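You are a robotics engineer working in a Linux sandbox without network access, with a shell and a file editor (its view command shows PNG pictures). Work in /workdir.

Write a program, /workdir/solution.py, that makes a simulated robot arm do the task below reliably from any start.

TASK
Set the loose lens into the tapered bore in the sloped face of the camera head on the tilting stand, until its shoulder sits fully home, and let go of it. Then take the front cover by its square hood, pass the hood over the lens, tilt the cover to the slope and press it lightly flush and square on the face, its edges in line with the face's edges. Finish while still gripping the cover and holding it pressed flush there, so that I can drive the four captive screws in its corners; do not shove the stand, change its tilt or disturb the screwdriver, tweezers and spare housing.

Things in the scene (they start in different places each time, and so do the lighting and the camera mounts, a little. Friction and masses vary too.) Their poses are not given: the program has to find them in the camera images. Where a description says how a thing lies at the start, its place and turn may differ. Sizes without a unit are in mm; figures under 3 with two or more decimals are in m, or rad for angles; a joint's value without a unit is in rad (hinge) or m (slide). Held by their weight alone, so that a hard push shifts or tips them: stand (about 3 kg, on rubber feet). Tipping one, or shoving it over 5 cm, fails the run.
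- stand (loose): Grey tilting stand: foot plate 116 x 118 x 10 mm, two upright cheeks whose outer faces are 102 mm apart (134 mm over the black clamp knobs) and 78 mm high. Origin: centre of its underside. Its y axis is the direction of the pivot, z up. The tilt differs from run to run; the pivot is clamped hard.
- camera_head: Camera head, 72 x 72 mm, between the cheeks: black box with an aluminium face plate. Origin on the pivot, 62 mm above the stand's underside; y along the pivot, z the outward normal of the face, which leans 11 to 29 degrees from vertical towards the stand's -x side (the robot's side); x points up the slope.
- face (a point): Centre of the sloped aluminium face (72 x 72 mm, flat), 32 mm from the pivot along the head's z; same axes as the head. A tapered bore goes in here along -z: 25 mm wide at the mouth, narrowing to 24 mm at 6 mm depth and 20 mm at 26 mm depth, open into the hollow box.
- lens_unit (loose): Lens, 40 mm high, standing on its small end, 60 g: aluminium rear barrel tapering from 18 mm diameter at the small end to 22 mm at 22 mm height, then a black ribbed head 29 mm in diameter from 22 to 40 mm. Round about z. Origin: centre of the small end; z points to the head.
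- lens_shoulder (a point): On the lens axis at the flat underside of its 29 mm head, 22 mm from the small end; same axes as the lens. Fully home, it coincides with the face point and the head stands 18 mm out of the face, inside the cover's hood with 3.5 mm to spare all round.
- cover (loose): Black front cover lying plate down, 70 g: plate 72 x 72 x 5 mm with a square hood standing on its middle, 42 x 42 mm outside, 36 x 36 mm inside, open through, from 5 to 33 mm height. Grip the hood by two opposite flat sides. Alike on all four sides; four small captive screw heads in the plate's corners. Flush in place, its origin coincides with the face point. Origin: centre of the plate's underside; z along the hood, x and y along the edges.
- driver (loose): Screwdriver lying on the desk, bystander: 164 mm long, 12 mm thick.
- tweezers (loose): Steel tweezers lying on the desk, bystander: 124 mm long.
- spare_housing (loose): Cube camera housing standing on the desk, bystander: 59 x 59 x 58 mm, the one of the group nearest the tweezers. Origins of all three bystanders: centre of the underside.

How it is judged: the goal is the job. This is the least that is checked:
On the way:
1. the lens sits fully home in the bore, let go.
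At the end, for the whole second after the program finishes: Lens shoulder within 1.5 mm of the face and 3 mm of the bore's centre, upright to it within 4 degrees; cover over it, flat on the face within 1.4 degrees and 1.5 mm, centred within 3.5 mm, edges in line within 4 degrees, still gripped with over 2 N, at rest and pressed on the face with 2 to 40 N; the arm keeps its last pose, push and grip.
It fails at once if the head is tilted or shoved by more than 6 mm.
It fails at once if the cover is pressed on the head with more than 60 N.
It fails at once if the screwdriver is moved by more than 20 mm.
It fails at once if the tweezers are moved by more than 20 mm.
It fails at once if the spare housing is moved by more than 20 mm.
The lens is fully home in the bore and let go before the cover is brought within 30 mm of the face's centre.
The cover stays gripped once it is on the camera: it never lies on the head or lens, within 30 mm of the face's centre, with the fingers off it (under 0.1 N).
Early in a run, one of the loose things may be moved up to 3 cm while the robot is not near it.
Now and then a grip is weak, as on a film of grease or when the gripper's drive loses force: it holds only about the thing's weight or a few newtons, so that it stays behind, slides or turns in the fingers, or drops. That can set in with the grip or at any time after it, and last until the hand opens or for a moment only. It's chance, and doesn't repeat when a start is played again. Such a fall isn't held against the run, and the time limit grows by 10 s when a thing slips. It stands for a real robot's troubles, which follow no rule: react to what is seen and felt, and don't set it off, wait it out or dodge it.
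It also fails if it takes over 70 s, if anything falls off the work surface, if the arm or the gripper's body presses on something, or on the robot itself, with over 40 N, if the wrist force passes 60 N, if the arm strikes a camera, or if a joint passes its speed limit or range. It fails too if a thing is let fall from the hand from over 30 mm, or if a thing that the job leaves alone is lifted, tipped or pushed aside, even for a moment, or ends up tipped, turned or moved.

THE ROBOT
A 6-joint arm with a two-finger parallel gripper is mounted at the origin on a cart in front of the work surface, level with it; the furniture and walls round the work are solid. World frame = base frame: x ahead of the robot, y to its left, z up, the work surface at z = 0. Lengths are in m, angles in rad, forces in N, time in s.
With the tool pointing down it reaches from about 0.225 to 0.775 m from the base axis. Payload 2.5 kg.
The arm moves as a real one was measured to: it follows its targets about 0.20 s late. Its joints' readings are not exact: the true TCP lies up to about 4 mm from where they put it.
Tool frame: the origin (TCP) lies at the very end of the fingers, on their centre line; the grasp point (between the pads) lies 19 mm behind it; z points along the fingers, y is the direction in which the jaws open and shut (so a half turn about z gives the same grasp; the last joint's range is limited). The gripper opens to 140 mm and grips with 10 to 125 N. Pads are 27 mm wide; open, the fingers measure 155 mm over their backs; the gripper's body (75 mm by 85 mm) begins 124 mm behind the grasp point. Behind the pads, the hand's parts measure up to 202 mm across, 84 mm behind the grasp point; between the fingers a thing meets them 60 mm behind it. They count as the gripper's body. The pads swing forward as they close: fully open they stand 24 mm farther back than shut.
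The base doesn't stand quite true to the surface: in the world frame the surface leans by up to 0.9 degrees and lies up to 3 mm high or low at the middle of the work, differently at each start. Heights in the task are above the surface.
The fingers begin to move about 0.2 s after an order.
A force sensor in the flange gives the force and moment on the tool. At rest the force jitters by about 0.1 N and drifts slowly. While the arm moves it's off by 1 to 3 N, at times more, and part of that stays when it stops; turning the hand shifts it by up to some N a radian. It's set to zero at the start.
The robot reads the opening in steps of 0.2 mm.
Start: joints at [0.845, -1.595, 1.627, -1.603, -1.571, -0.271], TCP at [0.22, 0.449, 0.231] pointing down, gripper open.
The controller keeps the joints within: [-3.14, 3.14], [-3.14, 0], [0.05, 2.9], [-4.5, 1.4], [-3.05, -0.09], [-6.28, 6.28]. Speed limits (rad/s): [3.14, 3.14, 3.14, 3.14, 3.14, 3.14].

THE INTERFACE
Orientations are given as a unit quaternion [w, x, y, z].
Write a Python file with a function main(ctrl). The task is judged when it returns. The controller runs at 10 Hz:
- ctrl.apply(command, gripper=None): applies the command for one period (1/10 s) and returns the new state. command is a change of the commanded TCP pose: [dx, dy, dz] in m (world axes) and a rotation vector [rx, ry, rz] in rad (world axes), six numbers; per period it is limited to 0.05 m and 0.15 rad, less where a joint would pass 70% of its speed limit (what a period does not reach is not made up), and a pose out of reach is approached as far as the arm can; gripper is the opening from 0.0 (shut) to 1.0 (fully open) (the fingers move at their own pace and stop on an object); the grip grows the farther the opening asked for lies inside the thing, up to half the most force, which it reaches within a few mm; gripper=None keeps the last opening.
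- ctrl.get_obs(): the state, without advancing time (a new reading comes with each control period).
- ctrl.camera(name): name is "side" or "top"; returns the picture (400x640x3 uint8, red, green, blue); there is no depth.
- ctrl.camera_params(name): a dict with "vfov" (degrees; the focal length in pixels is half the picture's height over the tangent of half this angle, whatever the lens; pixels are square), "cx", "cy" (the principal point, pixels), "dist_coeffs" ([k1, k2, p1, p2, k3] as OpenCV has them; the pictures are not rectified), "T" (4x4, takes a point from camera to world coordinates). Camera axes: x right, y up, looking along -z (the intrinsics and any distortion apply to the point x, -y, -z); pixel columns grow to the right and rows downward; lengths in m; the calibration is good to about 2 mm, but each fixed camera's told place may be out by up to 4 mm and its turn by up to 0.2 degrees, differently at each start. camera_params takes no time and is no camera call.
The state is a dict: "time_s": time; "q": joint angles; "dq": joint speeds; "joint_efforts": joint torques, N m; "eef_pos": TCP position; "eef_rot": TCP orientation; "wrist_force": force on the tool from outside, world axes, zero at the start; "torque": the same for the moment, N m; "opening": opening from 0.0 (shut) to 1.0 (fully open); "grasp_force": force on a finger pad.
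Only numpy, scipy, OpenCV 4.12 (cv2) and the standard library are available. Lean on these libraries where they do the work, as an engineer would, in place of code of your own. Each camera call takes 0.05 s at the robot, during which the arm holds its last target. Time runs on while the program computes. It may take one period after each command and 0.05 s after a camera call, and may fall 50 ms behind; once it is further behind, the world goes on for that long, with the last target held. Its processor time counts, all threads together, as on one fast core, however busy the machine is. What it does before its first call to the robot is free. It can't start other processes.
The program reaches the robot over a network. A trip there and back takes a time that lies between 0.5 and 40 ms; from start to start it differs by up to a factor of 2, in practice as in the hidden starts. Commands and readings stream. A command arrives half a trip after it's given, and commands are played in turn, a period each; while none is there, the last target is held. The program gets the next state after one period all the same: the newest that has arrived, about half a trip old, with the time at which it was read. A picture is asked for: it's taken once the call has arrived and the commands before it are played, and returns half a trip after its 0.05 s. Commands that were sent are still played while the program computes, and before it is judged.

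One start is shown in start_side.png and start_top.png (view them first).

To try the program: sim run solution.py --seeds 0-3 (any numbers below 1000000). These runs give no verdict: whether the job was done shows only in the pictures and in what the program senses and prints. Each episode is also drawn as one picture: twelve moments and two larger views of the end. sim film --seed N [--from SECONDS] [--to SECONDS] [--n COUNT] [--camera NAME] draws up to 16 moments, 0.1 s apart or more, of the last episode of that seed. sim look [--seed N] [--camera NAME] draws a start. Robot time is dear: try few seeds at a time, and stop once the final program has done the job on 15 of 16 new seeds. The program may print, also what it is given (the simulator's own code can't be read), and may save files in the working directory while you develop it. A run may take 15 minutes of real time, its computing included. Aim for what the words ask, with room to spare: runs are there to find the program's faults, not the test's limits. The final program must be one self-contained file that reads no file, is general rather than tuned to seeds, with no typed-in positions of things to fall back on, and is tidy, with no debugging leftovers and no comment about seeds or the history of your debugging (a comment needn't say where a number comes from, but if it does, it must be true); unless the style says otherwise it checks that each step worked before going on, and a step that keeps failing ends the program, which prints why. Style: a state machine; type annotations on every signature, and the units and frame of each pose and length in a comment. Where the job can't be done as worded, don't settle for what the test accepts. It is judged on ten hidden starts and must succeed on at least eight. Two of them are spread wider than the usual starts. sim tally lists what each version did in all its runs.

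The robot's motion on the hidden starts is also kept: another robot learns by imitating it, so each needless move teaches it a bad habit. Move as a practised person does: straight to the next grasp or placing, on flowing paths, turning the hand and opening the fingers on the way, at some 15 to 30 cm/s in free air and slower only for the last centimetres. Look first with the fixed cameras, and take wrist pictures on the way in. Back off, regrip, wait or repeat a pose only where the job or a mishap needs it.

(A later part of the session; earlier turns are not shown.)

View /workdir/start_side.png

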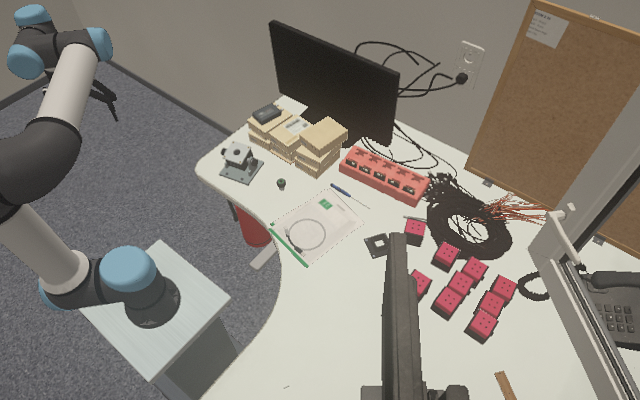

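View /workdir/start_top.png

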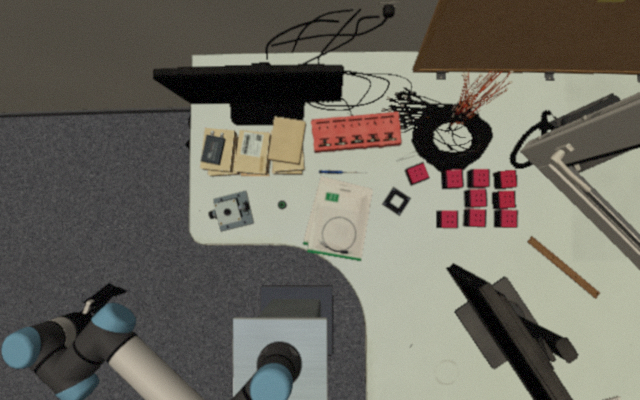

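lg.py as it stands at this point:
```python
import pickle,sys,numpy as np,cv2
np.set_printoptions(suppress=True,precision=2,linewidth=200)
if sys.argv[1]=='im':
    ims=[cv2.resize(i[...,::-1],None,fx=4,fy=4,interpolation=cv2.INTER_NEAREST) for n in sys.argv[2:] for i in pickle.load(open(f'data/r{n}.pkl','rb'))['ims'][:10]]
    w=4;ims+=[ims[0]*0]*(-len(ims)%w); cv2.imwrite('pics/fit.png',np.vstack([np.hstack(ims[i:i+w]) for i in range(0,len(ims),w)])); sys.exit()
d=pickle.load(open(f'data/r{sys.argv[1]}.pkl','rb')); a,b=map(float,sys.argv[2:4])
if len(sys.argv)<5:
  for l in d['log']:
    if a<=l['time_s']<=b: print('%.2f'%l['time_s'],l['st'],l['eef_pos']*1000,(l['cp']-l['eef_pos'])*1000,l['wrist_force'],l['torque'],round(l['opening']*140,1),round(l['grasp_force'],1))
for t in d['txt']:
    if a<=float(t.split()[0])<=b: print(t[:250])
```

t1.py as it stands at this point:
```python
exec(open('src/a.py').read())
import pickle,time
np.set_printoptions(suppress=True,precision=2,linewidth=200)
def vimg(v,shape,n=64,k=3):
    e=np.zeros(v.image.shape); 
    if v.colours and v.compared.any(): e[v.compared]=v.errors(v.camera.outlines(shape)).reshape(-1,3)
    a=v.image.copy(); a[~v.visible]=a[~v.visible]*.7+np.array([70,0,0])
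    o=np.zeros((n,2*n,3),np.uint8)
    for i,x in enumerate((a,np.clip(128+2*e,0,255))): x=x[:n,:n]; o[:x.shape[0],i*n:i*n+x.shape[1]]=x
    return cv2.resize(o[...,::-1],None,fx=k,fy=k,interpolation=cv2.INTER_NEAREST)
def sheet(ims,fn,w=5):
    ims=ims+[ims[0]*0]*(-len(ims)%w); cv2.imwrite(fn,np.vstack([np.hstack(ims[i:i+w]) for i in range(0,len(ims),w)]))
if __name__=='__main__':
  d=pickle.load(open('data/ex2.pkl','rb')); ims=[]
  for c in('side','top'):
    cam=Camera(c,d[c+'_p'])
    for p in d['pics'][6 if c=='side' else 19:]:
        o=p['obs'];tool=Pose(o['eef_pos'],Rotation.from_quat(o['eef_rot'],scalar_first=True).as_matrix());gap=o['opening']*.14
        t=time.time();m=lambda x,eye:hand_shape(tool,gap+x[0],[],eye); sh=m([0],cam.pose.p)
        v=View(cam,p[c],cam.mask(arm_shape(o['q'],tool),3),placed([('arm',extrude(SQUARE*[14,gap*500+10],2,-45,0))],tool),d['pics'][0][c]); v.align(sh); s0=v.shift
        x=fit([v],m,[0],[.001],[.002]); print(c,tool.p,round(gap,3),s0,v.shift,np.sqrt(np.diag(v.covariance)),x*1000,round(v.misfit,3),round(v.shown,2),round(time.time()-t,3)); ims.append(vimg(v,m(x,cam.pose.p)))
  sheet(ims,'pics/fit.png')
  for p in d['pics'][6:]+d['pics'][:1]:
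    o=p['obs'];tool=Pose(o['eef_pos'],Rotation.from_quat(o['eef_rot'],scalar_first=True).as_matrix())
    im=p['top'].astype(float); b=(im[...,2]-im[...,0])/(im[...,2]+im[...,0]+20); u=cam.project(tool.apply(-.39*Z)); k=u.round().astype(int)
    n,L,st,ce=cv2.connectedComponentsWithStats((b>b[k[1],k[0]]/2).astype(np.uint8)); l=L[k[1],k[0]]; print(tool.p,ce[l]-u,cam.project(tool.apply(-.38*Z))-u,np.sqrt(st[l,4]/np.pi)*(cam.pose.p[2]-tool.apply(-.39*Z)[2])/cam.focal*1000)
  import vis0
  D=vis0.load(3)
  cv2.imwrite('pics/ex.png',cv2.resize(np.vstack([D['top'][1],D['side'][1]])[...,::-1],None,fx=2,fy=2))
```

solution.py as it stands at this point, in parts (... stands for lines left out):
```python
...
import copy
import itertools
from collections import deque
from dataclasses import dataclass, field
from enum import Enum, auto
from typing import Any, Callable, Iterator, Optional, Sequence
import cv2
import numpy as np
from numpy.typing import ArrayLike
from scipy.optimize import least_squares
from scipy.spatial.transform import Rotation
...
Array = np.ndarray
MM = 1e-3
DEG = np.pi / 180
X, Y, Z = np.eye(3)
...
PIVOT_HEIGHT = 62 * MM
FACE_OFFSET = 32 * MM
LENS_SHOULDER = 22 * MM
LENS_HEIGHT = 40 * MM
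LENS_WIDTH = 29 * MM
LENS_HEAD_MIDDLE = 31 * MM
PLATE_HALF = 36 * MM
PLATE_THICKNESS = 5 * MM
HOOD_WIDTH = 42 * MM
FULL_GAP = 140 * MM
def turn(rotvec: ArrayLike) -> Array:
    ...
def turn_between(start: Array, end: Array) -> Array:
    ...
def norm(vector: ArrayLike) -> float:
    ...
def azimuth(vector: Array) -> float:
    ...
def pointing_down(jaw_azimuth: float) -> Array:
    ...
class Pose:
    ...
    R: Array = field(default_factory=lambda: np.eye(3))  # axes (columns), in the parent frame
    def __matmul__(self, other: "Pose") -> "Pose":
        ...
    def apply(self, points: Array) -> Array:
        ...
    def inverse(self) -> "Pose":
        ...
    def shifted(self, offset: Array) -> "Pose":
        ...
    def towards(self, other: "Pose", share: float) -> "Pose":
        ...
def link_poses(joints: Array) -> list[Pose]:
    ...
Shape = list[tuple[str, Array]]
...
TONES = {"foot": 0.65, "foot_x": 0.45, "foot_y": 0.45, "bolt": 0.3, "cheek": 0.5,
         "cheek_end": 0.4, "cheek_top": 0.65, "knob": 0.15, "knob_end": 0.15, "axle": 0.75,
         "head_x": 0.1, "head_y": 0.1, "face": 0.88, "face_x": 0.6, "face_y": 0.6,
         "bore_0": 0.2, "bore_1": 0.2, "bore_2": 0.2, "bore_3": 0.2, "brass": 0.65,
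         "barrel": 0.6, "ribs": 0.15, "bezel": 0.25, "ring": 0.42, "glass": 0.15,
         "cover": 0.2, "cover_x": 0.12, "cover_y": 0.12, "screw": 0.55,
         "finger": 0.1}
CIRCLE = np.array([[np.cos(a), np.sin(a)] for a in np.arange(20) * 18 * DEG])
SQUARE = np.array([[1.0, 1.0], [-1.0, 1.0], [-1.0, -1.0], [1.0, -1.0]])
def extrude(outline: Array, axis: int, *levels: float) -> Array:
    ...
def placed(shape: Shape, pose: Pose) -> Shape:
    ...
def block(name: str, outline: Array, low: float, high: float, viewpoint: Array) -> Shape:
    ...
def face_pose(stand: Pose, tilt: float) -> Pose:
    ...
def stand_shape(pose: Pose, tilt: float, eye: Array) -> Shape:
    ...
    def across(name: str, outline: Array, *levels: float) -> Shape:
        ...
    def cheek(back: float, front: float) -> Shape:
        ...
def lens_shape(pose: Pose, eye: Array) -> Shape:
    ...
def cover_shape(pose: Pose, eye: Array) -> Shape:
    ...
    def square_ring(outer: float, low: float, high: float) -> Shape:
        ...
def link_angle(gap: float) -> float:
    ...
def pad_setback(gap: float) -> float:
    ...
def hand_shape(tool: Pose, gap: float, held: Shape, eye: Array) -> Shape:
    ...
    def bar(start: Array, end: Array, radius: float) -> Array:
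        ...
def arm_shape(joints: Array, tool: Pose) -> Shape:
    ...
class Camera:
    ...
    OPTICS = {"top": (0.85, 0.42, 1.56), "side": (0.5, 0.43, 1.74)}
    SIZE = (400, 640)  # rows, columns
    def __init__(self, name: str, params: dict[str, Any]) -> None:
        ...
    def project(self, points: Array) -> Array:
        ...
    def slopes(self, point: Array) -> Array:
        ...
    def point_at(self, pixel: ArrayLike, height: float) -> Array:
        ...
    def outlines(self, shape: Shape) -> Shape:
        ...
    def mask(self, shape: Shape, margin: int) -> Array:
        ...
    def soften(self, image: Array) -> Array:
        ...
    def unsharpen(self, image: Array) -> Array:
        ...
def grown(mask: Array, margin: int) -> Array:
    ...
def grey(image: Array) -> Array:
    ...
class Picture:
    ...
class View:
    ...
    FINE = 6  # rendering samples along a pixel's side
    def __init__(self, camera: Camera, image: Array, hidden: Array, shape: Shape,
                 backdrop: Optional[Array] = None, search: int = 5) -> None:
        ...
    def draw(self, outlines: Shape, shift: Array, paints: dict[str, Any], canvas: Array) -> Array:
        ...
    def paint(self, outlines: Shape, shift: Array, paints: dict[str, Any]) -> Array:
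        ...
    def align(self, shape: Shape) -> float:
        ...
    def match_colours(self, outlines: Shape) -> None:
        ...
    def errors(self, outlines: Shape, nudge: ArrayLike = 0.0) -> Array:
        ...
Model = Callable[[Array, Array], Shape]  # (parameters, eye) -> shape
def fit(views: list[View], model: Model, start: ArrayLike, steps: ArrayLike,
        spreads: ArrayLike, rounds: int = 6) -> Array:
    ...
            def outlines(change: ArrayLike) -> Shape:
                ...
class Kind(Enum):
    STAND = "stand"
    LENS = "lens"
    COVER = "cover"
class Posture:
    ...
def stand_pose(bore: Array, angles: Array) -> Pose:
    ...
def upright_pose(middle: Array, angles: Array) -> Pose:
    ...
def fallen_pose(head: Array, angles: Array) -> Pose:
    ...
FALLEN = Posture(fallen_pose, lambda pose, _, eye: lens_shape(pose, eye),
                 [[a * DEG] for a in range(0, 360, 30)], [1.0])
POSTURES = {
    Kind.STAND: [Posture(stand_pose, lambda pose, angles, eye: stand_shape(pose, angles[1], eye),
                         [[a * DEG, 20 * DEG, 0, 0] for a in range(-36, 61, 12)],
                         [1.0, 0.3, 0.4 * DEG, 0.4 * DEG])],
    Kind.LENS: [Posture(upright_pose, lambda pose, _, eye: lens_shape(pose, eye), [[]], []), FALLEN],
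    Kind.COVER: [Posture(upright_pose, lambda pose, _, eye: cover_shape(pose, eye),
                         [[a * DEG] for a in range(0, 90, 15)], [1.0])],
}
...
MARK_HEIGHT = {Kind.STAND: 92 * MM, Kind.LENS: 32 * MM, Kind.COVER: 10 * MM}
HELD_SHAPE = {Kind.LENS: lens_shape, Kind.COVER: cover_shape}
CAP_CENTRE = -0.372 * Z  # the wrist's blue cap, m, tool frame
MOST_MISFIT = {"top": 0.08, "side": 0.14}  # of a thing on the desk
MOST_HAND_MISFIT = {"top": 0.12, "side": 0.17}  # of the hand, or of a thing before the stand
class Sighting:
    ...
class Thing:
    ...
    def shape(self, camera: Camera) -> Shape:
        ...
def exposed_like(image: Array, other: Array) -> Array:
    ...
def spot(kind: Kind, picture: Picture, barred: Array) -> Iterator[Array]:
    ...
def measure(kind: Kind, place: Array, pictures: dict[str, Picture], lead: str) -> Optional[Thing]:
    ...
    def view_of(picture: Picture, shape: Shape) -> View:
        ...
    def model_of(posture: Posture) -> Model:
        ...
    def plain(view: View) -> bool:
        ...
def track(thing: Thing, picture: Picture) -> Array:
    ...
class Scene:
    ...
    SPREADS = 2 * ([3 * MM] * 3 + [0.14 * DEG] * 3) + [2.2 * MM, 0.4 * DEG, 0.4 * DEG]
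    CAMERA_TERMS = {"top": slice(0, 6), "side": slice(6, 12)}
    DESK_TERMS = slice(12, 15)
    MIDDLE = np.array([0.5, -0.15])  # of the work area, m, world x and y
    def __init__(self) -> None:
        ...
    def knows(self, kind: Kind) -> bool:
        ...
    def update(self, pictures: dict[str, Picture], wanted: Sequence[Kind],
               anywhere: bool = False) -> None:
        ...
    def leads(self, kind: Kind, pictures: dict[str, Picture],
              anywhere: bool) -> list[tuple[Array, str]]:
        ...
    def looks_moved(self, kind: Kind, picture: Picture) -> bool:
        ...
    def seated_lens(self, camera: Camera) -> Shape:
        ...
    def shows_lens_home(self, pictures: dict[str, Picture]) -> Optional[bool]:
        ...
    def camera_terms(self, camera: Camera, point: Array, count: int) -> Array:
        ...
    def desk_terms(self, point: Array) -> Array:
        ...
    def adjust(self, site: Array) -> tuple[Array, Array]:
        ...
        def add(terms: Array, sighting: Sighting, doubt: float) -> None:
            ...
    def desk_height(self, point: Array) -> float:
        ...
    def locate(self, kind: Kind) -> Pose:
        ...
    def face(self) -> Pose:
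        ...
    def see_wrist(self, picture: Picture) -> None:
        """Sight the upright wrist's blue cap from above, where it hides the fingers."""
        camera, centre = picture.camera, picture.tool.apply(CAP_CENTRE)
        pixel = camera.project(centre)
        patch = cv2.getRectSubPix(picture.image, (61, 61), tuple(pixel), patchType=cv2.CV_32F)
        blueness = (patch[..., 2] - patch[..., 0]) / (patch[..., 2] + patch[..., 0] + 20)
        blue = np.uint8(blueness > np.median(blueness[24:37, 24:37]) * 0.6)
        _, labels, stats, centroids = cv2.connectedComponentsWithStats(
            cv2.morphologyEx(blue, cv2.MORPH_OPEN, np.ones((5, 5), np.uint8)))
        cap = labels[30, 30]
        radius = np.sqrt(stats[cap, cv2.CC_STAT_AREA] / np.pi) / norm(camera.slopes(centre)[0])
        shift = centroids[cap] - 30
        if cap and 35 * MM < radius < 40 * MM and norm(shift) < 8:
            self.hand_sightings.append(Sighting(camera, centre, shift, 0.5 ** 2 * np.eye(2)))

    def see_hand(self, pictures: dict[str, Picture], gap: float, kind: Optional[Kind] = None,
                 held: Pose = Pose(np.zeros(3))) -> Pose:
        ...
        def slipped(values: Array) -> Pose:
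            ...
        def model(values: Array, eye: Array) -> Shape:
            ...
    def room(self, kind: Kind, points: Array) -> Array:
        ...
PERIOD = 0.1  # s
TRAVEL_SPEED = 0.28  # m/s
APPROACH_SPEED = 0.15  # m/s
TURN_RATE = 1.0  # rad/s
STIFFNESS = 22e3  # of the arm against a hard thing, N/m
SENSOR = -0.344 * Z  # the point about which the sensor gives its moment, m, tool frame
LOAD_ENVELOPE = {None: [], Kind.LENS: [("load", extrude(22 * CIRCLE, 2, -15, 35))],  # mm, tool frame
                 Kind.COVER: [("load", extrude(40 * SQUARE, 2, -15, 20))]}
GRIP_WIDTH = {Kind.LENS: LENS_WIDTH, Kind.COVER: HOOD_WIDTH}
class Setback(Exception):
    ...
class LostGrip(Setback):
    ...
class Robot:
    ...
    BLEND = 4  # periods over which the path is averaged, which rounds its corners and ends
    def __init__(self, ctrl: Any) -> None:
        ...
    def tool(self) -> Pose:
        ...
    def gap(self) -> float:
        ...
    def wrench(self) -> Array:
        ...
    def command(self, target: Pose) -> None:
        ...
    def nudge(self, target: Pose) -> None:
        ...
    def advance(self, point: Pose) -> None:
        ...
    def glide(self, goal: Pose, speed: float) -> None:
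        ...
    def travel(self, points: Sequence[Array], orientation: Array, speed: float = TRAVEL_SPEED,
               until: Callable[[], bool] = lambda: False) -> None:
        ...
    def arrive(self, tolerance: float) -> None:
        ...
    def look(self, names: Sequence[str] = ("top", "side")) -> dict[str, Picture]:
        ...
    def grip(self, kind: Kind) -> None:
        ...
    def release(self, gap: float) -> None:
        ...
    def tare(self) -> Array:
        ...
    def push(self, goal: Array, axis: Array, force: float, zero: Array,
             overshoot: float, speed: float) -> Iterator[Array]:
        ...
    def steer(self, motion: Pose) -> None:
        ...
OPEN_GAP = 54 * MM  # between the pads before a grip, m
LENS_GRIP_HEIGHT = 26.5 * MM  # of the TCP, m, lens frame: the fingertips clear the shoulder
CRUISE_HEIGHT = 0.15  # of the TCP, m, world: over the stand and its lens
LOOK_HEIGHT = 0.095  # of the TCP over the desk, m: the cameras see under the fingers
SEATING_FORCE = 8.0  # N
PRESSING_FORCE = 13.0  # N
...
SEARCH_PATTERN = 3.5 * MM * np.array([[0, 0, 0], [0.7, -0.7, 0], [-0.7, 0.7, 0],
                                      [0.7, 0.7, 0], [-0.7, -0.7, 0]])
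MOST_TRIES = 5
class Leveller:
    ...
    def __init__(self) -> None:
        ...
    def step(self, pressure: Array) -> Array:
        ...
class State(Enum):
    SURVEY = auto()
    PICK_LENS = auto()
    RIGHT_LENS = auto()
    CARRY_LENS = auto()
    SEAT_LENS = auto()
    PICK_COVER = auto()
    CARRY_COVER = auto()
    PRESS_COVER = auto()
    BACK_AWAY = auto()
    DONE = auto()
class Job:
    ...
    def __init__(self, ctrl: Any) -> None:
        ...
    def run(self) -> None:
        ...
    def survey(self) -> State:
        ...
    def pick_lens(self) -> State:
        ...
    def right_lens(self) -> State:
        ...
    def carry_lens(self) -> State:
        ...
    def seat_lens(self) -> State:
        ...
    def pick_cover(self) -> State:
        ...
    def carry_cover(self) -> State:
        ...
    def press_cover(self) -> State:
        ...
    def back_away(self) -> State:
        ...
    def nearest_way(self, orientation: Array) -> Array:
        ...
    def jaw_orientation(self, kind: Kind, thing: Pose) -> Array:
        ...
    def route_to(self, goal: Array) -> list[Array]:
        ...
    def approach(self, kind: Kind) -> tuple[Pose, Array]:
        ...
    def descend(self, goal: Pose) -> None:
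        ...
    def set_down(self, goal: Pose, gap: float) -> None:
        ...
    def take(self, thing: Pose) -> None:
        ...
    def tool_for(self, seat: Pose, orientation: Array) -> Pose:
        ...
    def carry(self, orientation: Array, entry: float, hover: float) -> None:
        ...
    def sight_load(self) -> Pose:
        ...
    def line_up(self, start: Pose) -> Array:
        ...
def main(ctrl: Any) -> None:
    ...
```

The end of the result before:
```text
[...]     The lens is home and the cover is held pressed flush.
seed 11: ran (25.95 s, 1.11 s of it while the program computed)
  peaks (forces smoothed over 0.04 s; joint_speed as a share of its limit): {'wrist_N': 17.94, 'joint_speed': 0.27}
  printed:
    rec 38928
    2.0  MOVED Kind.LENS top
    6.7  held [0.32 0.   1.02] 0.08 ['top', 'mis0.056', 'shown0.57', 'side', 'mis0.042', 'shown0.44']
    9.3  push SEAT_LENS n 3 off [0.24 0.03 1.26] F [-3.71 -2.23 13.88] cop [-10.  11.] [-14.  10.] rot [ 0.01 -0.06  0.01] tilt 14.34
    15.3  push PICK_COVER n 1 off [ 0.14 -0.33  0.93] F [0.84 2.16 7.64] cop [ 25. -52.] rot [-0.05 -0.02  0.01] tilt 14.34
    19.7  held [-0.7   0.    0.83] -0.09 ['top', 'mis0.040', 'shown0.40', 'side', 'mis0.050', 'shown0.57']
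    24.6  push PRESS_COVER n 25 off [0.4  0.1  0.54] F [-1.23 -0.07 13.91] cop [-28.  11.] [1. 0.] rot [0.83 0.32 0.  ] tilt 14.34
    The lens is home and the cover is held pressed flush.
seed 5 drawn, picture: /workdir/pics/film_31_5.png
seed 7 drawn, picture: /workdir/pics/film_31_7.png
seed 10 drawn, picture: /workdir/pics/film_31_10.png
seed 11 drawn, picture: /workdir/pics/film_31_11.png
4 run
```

```bash
cd /workdir; export OMP_NUM_THREADS=1 OPENBLAS_NUM_THREADS=1; python3 lg.py 85070 9 26 t | cut -c1-170; python3 lg.py 90461 9.8 11.1 | cut -c1-140; python3 lg.py 90461 14 16 t; python3 lg.py 69617 12 14 t; python3 lg.py 38928 21 25 t;  python3 an.py; sed -i 's|blueness = .*|blueness = patch[..., 2] - patch[..., 0]|; s/24:37\]) \* 0.6/24:37]) * 0.5/' solution.py; python3 an.py; python3 - <<'E'
import pickle,numpy as np,cv2
d=pickle.load(open('data/r85070.pkl','rb')); fr=[f for f in d['frames'] if 9<f[1]['time_s']<12.5 or 20<f[1]['time_s']<21]
r=[np.hstack([f[2][w][...,::-1] for f in fr if f[0]==c]) for c,w in(('top',np.s_[185:255,350:420]),('side',np.s_[225:295,315:385]))]
cv2.imwrite('pics/ex.png',cv2.resize(np.vstack(r),None,fx=6,fy=6,interpolation=cv2.INTER_NEAREST))
E
```

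View /workdir/pics/ex.png

```text
9.4 SURVEY
9.5  fit home [] top sh[ 0.96 -1.29] ex[0.2  0.54] d5.00 sd[0.23 0.21] mis0.206 shown1.00
9.5  home False
9.5  fit  [2919.33] top sh[0.56 0.82] ex[0. 0.] d5.00 sd[0.06 0.06] mis0.082 shown1.00
9.5  fit  [] top sh[ 0.45 -0.62] ex[0. 0.] d5.00 sd[0.37 0.36] mis0.322 shown1.00
9.5  fit  [1244.55] top sh[ 0.21 -0.95] ex[0. 0.] d5.00 sd[0.16 0.17] mis0.106 shown1.00
9.5  fit  [5480.97] top sh[-0.63 -1.41] ex[0. 0.] d5.00 sd[0.26 0.26] mis0.269 shown1.00
9.5  fit  [1401.] top sh[1.9  0.18] ex[0. 0.] d5.00 sd[0.11 0.09] mis0.090 shown1.00
9.5  fit  [4595.8] top sh[4.48 0.05] ex[0. 0.] d5.00 sd[0.12 0.13] mis0.133 shown1.00
9.5  fit  [1208.3] top sh[-0.19  0.37] ex[0. 0.] d5.00 sd[0.02 0.02] mis0.042 shown1.00
9.5  fit  [] side sh[-2.63  1.67] ex[0. 0.] d5.00 sd[0.03 0.03] mis0.058 shown0.31
9.5  fit  [1207.18] top sh[-0.2   0.38] ex[0. 0.] d5.00 sd[0.02 0.02] mis0.043 shown1.00
9.5 BACK_AWAY
12.1 SURVEY
12.2  fit home [] top sh[ 0.95 -1.33] ex[0.2  0.54] d5.00 sd[0.23 0.22] mis0.204 shown1.00
12.2  fit home [] side sh[-2.83  2.07] ex[-2.55  2.1 ] d5.00 sd[0.21 0.21] mis0.318 shown1.00
12.2  home False
12.2  fit  [] top sh[0.09 0.43] ex[0. 0.] d5.00 sd[0.06 0.06] mis0.069 shown1.00
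12.2  fit  [] side sh[-2.02  4.03] ex[0. 0.] d5.00 sd[0.05 0.05] mis0.151 shown1.00
12.2  fit  [] top sh[0.08 0.43] ex[0. 0.] d5.00 sd[0.06 0.06] mis0.069 shown1.00
12.2  fit  [1206.02] top sh[-0.21  0.39] ex[0. 0.] d5.00 sd[0.02 0.02] mis0.042 shown1.00
12.2  fit  [] side sh[-2.59  1.75] ex[0. 0.] d5.00 sd[0.01 0.01] mis0.064 shown1.00
12.2  fit  [1208.24] top sh[-0.21  0.38] ex[0. 0.] d5.00 sd[0.02 0.02] mis0.043 shown1.00 side sh[-2.57  1.73] ex[0. 0.] d5.00 sd[0.01 0.01] mis0.060 shown1.00
12.2 PICK_LENS
15.4  cap [array([-0.22, -0.99])]
15.4  fit hand [0.3] side sh[-2.12  0.69] ex[-2.11  0.84] d0.31 sd[0.01 0.02] mis0.096 shown0.52
16.8 BACK_AWAY
20.5 SURVEY
20.7  fit home [] top sh[ 0.98 -1.31] ex[0.2  0.54] d5.00 sd[0.24 0.23] mis0.209 shown1.00
20.7  fit home [] side sh[-2.83  2.06] ex[-2.55  2.1 ] d5.00 sd[0.21 0.21] mis0.316 shown1.00
20.7  home False
20.7  fit  [2985.86] top sh[0.68 0.65] ex[0. 0.] d5.00 sd[0.07 0.06] mis0.076 shown1.00
20.7  fit  [] side sh[-1.91  1.88] ex[0. 0.] d5.00 sd[0.06 0.06] mis0.131 shown1.00
20.7  fit  [2932.02] top sh[0.66 0.64] ex[0. 0.] d5.00 sd[0.06 0.06] mis0.076 shown1.00 side sh[-1.84  1.79] ex[0. 0.] d5.00 sd[0.05 0.05] mis0.128 shown1.00
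20.7  fit  [1206.8] top sh[-0.2   0.38] ex[0. 0.] d5.00 sd[0.02 0.02] mis0.043 shown1.00
20.7  fit  [] side sh[-2.6   1.75] ex[0. 0.] d5.00 sd[0.01 0.01] mis0.063 shown1.00
20.7  fit  [1207.48] top sh[-0.22  0.38] ex[0. 0.] d5.00 sd[0.02 0.02] mis0.042 shown1.00 side sh[-2.58  1.74] ex[0. 0.] d5.00 sd[0.01 0.01] mis0.061 shown1.00
20.7 PICK_LENS
23.9  cap [array([-0.07, -1.05])]
23.9  fit hand [-0.06] side sh[-2.02  0.71] ex[-2.13  0.74] d0.21 sd[0.01 0.03] mis0.146 shown0.55
23.9 RIGHT_LENS
9.80 SEAT_LENS [465.42 162.53 104.97] [ 0.47  0.05 -1.87] [-3.42 -2.46 -1.13] [-0.15  0.69 -0.1 ] 24.3 61.0
9.90 SEAT_LENS [465.62 162.53 103.94] [ 0.4   0.06 -1.42] [-3.69 -2.04 -1.08] [-0.16  0.71 -0.11] 27.7 9.7
10.00 SEAT_LENS [465.81 162.55 103.16] [ 0.34  0.05 -1.23] [-3.6  -2.36 -1.24] [-0.16  0.7  -0.09] 27.9 8.4
10.10 SEAT_LENS [465.96 162.55 102.5 ] [ 0.33  0.06 -1.15] [-3.49 -2.22 -1.28] [-0.16  0.69 -0.1 ] 27.9 8.4
10.20 SEAT_LENS [466.06 162.59 101.85] [ 0.35  0.03 -1.09] [-3.43 -2.44 -1.55] [-0.16  0.69 -0.11] 27.9 8.4
10.30 SEAT_LENS [466.3  162.58 101.37] [ 0.24  0.05 -1.2 ] [-4.   -2.67 -0.29] [-0.19  0.78 -0.11] 27.9 8.3
10.40 SEAT_LENS [466.44 162.57 100.81] [ 0.24  0.07 -1.22] [-4.12 -2.66 -0.08] [-0.23  0.79 -0.12] 27.9 8.4
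10.50 SEAT_LENS [466.56 162.6  100.19] [ 0.25  0.05 -1.19] [-4.06 -2.07  0.13] [-0.21  0.78 -0.12] 27.9 8.4
10.60 SEAT_LENS [466.69 162.61  99.62] [ 0.26  0.06 -1.2 ] [-4.24 -2.53 -0.03] [-0.22  0.8  -0.12] 27.9 8.4
10.70 SEAT_LENS [466.8  162.64  99.04] [ 0.28  0.03 -1.2 ] [-4.32 -2.79  0.22] [-0.23  0.79 -0.12] 27.9 8.4
10.80 SEAT_LENS [467.23 162.68  98.83] [-0.02  0.   -1.58] [-6.31 -2.76  8.06] [-0.2   1.03 -0.11] 28.3 9.5
10.90 SEAT_LENS [467.69 162.7   98.78] [-0.73 -0.04 -0.43] [-7.91 -2.87 13.34] [-0.22  1.13 -0.12] 28.5 9.7
11.00 SEAT_LENS [467.72 162.71  98.88] [-0.8  -0.05 -0.44] [-5.37 -2.64  9.08] [-0.17  0.67 -0.12] 28.5 7.4
11.10 SEAT_LENS [467.49 162.68  98.86] [-0.57 -0.03 -0.42] [-4.74 -2.39  6.18] [-0.15  0.64 -0.1 ] 28.5 5.9
10.8   bear [ 0.37  0.01 -2.76] [-0.73 -0.39  9.8 ] [-8. 13.] [ 0.   -0.06 -0.  ]
10.9   bear [ 0.81  0.02 -2.92] [-1.12 -0.4  15.3 ] [-4.  8.] [ 0.   -0.13  0.  ]
11.0   bear [ 0.86  0.02 -2.82] [ 0.41 -0.3  10.58] [-14.  10.] [ 0.   -0.14 -0.  ]
11.0  push SEAT_LENS n 3 off [ 0.86  0.02 -2.82] F [ 0.41 -0.3  10.58] cop [-4.  8.] [-14.  10.] rot [ 0.   -0.14 -0.  ] tilt 12.78
14.5  fit home [] top sh[0.16 0.2 ] ex[0.03 0.33] d5.00 sd[0.06 0.06] mis0.071 shown1.00
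14.5  home True
14.5  cap [array([ 1.83, -0.69])]
14.5  fit hand [-0.4] side sh[-1.01  0.38] ex[-0.38  0.47] d0.60 sd[0.08 0.21] mis0.048 shown0.06
13.1  fit home [] top sh[-0.08  0.74] ex[-0.37  0.11] d5.00 sd[0.04 0.04] mis0.064 shown1.00
13.1  fit home [] side sh[-2.14 -0.51] ex[-1.68 -0.9 ] d5.00 sd[0.04 0.04] mis0.085 shown1.00
13.1  home True
13.1  cap [array([0.39, 0.24])]
13.1  fit hand [0.12] side sh[-2.34 -0.25] ex[-1.46 -0.18] d0.65 sd[0.02 0.04] mis0.079 shown0.44
22.2   bear [0.13 0.09 1.07] [-1.55 -0.61 10.07] [-32.  20.] [ 0.02 -0.03  0.01]
22.3   bear [0.27 0.17 1.12] [-1.61 -0.25  9.44] [-28.  11.] [ 0.04 -0.04  0.01]
22.4   bear [0.21 0.15 1.07] [-1.28 -0.34  8.32] [-37.  17.] [0.07 0.04 0.01]
22.5   bear [0.22 0.16 1.03] [-1.7  -0.4   8.94] [-18.  20.] [0.08 0.15 0.01]
22.6   bear [0.31 0.21 1.  ] [-2.31 -0.58 10.49] [-1. 21.] [0.08 0.3  0.01]
22.7   bear [0.39 0.21 0.92] [-2.41 -0.71 11.68] [ 4. 25.] [0.1  0.42 0.01]
22.8   bear [0.46 0.23 0.91] [-2.1  -0.41 12.69] [-4. 15.] [0.13 0.4  0.01]
22.9   bear [0.44 0.25 0.89] [-1.88 -0.76 12.82] [-5. 25.] [0.17 0.35 0.01]
23.0   bear [0.42 0.22 0.86] [-1.65 -0.9  12.92] [-8. 30.] [0.2  0.32 0.  ]
23.1   bear [0.47 0.18 0.85] [-1.56 -0.74 12.44] [-6. 28.] [0.24 0.31 0.  ]
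23.2   bear [0.44 0.17 0.81] [-1.19 -0.73 12.24] [-12.  30.] [ 0.28  0.31 -0.  ]
23.3   bear [0.41 0.17 0.78] [-1.53 -0.48 12.53] [ 2. 24.] [ 0.32  0.32 -0.  ]
23.4   bear [0.42 0.17 0.77] [-1.23 -0.47 12.53] [-4. 26.] [0.37 0.33 0.  ]
23.5   bear [0.43 0.18 0.77] [-1.28 -0.32 12.24] [ 1. 23.] [0.42 0.33 0.  ]
23.6   bear [0.42 0.17 0.75] [-1.06 -0.22 12.08] [-3. 21.] [0.46 0.33 0.  ]
23.7   bear [0.41 0.18 0.72] [-1.02 -0.06 12.07] [-0. 19.] [0.51 0.33 0.01]
23.8   bear [0.39 0.15 0.68] [-1.07 -0.22 11.94] [ 4. 23.] [0.55 0.34 0.  ]
23.9   bear [0.39 0.15 0.66] [-1.02 -0.12 12.34] [ 3. 19.] [0.58 0.34 0.  ]
24.0   bear [0.35 0.17 0.63] [-0.98 -0.35 12.34] [ 3. 26.] [0.62 0.34 0.01]
24.1   bear [0.36 0.15 0.59] [-0.91 -0.23 12.58] [ 2. 21.] [0.65 0.33 0.  ]
24.2   bear [0.41 0.12 0.61] [-0.56 -0.22 12.3 ] [-6. 22.] [ 0.69  0.32 -0.  ]
24.3   bear [0.39 0.14 0.59] [-0.83 -0.41 12.43] [ 1. 26.] [0.73 0.31 0.01]
24.4   bear [0.39 0.12 0.57] [-0.79 -0.08 13.2 ] [-4. 11.] [0.76 0.31 0.01]
24.5   bear [0.37 0.12 0.54] [-1.17 -0.17 13.59] [1. 7.] [0.8  0.32 0.01]
24.6   bear [0.4  0.1  0.54] [-1.23 -0.07 13.91] [1. 0.] [0.83 0.32 0.  ]
24.6  push PRESS_COVER n 25 off [0.4  0.1  0.54] F [-1.23 -0.07 13.91] cop [-28.  11.] [1. 0.] rot [0.83 0.32 0.  ] tilt 14.34
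24.6 things ('stand', array([523.55, 227.11,  -0.  ]), array([-4.79, 14.43, -0.32,  0.12])) ('lens', array([479.76,  26.44,   0.  ]), array([], dtype=float64)) ('cover', array([ 383.56, -473.76,    0.  ]), array([33.79]))
66 0.42047652579500344
[2] [0.56] 0.4180032178619366
[0, 1, 2] [0.2  0.12 0.08] 0.41334105087916045
[0, 1, 2, 3] [ 0.3   0.12 -0.57 -1.61] 0.4082340138212235
62 0.7576614948916677
[2] [7.86] 0.5297495700760193
[0, 1, 2] [0.2  0.53 7.21] 0.5216723701867269
[0, 1, 2, 3] [ 0.25  0.54  6.99 -0.98] 0.5201539779093901
```

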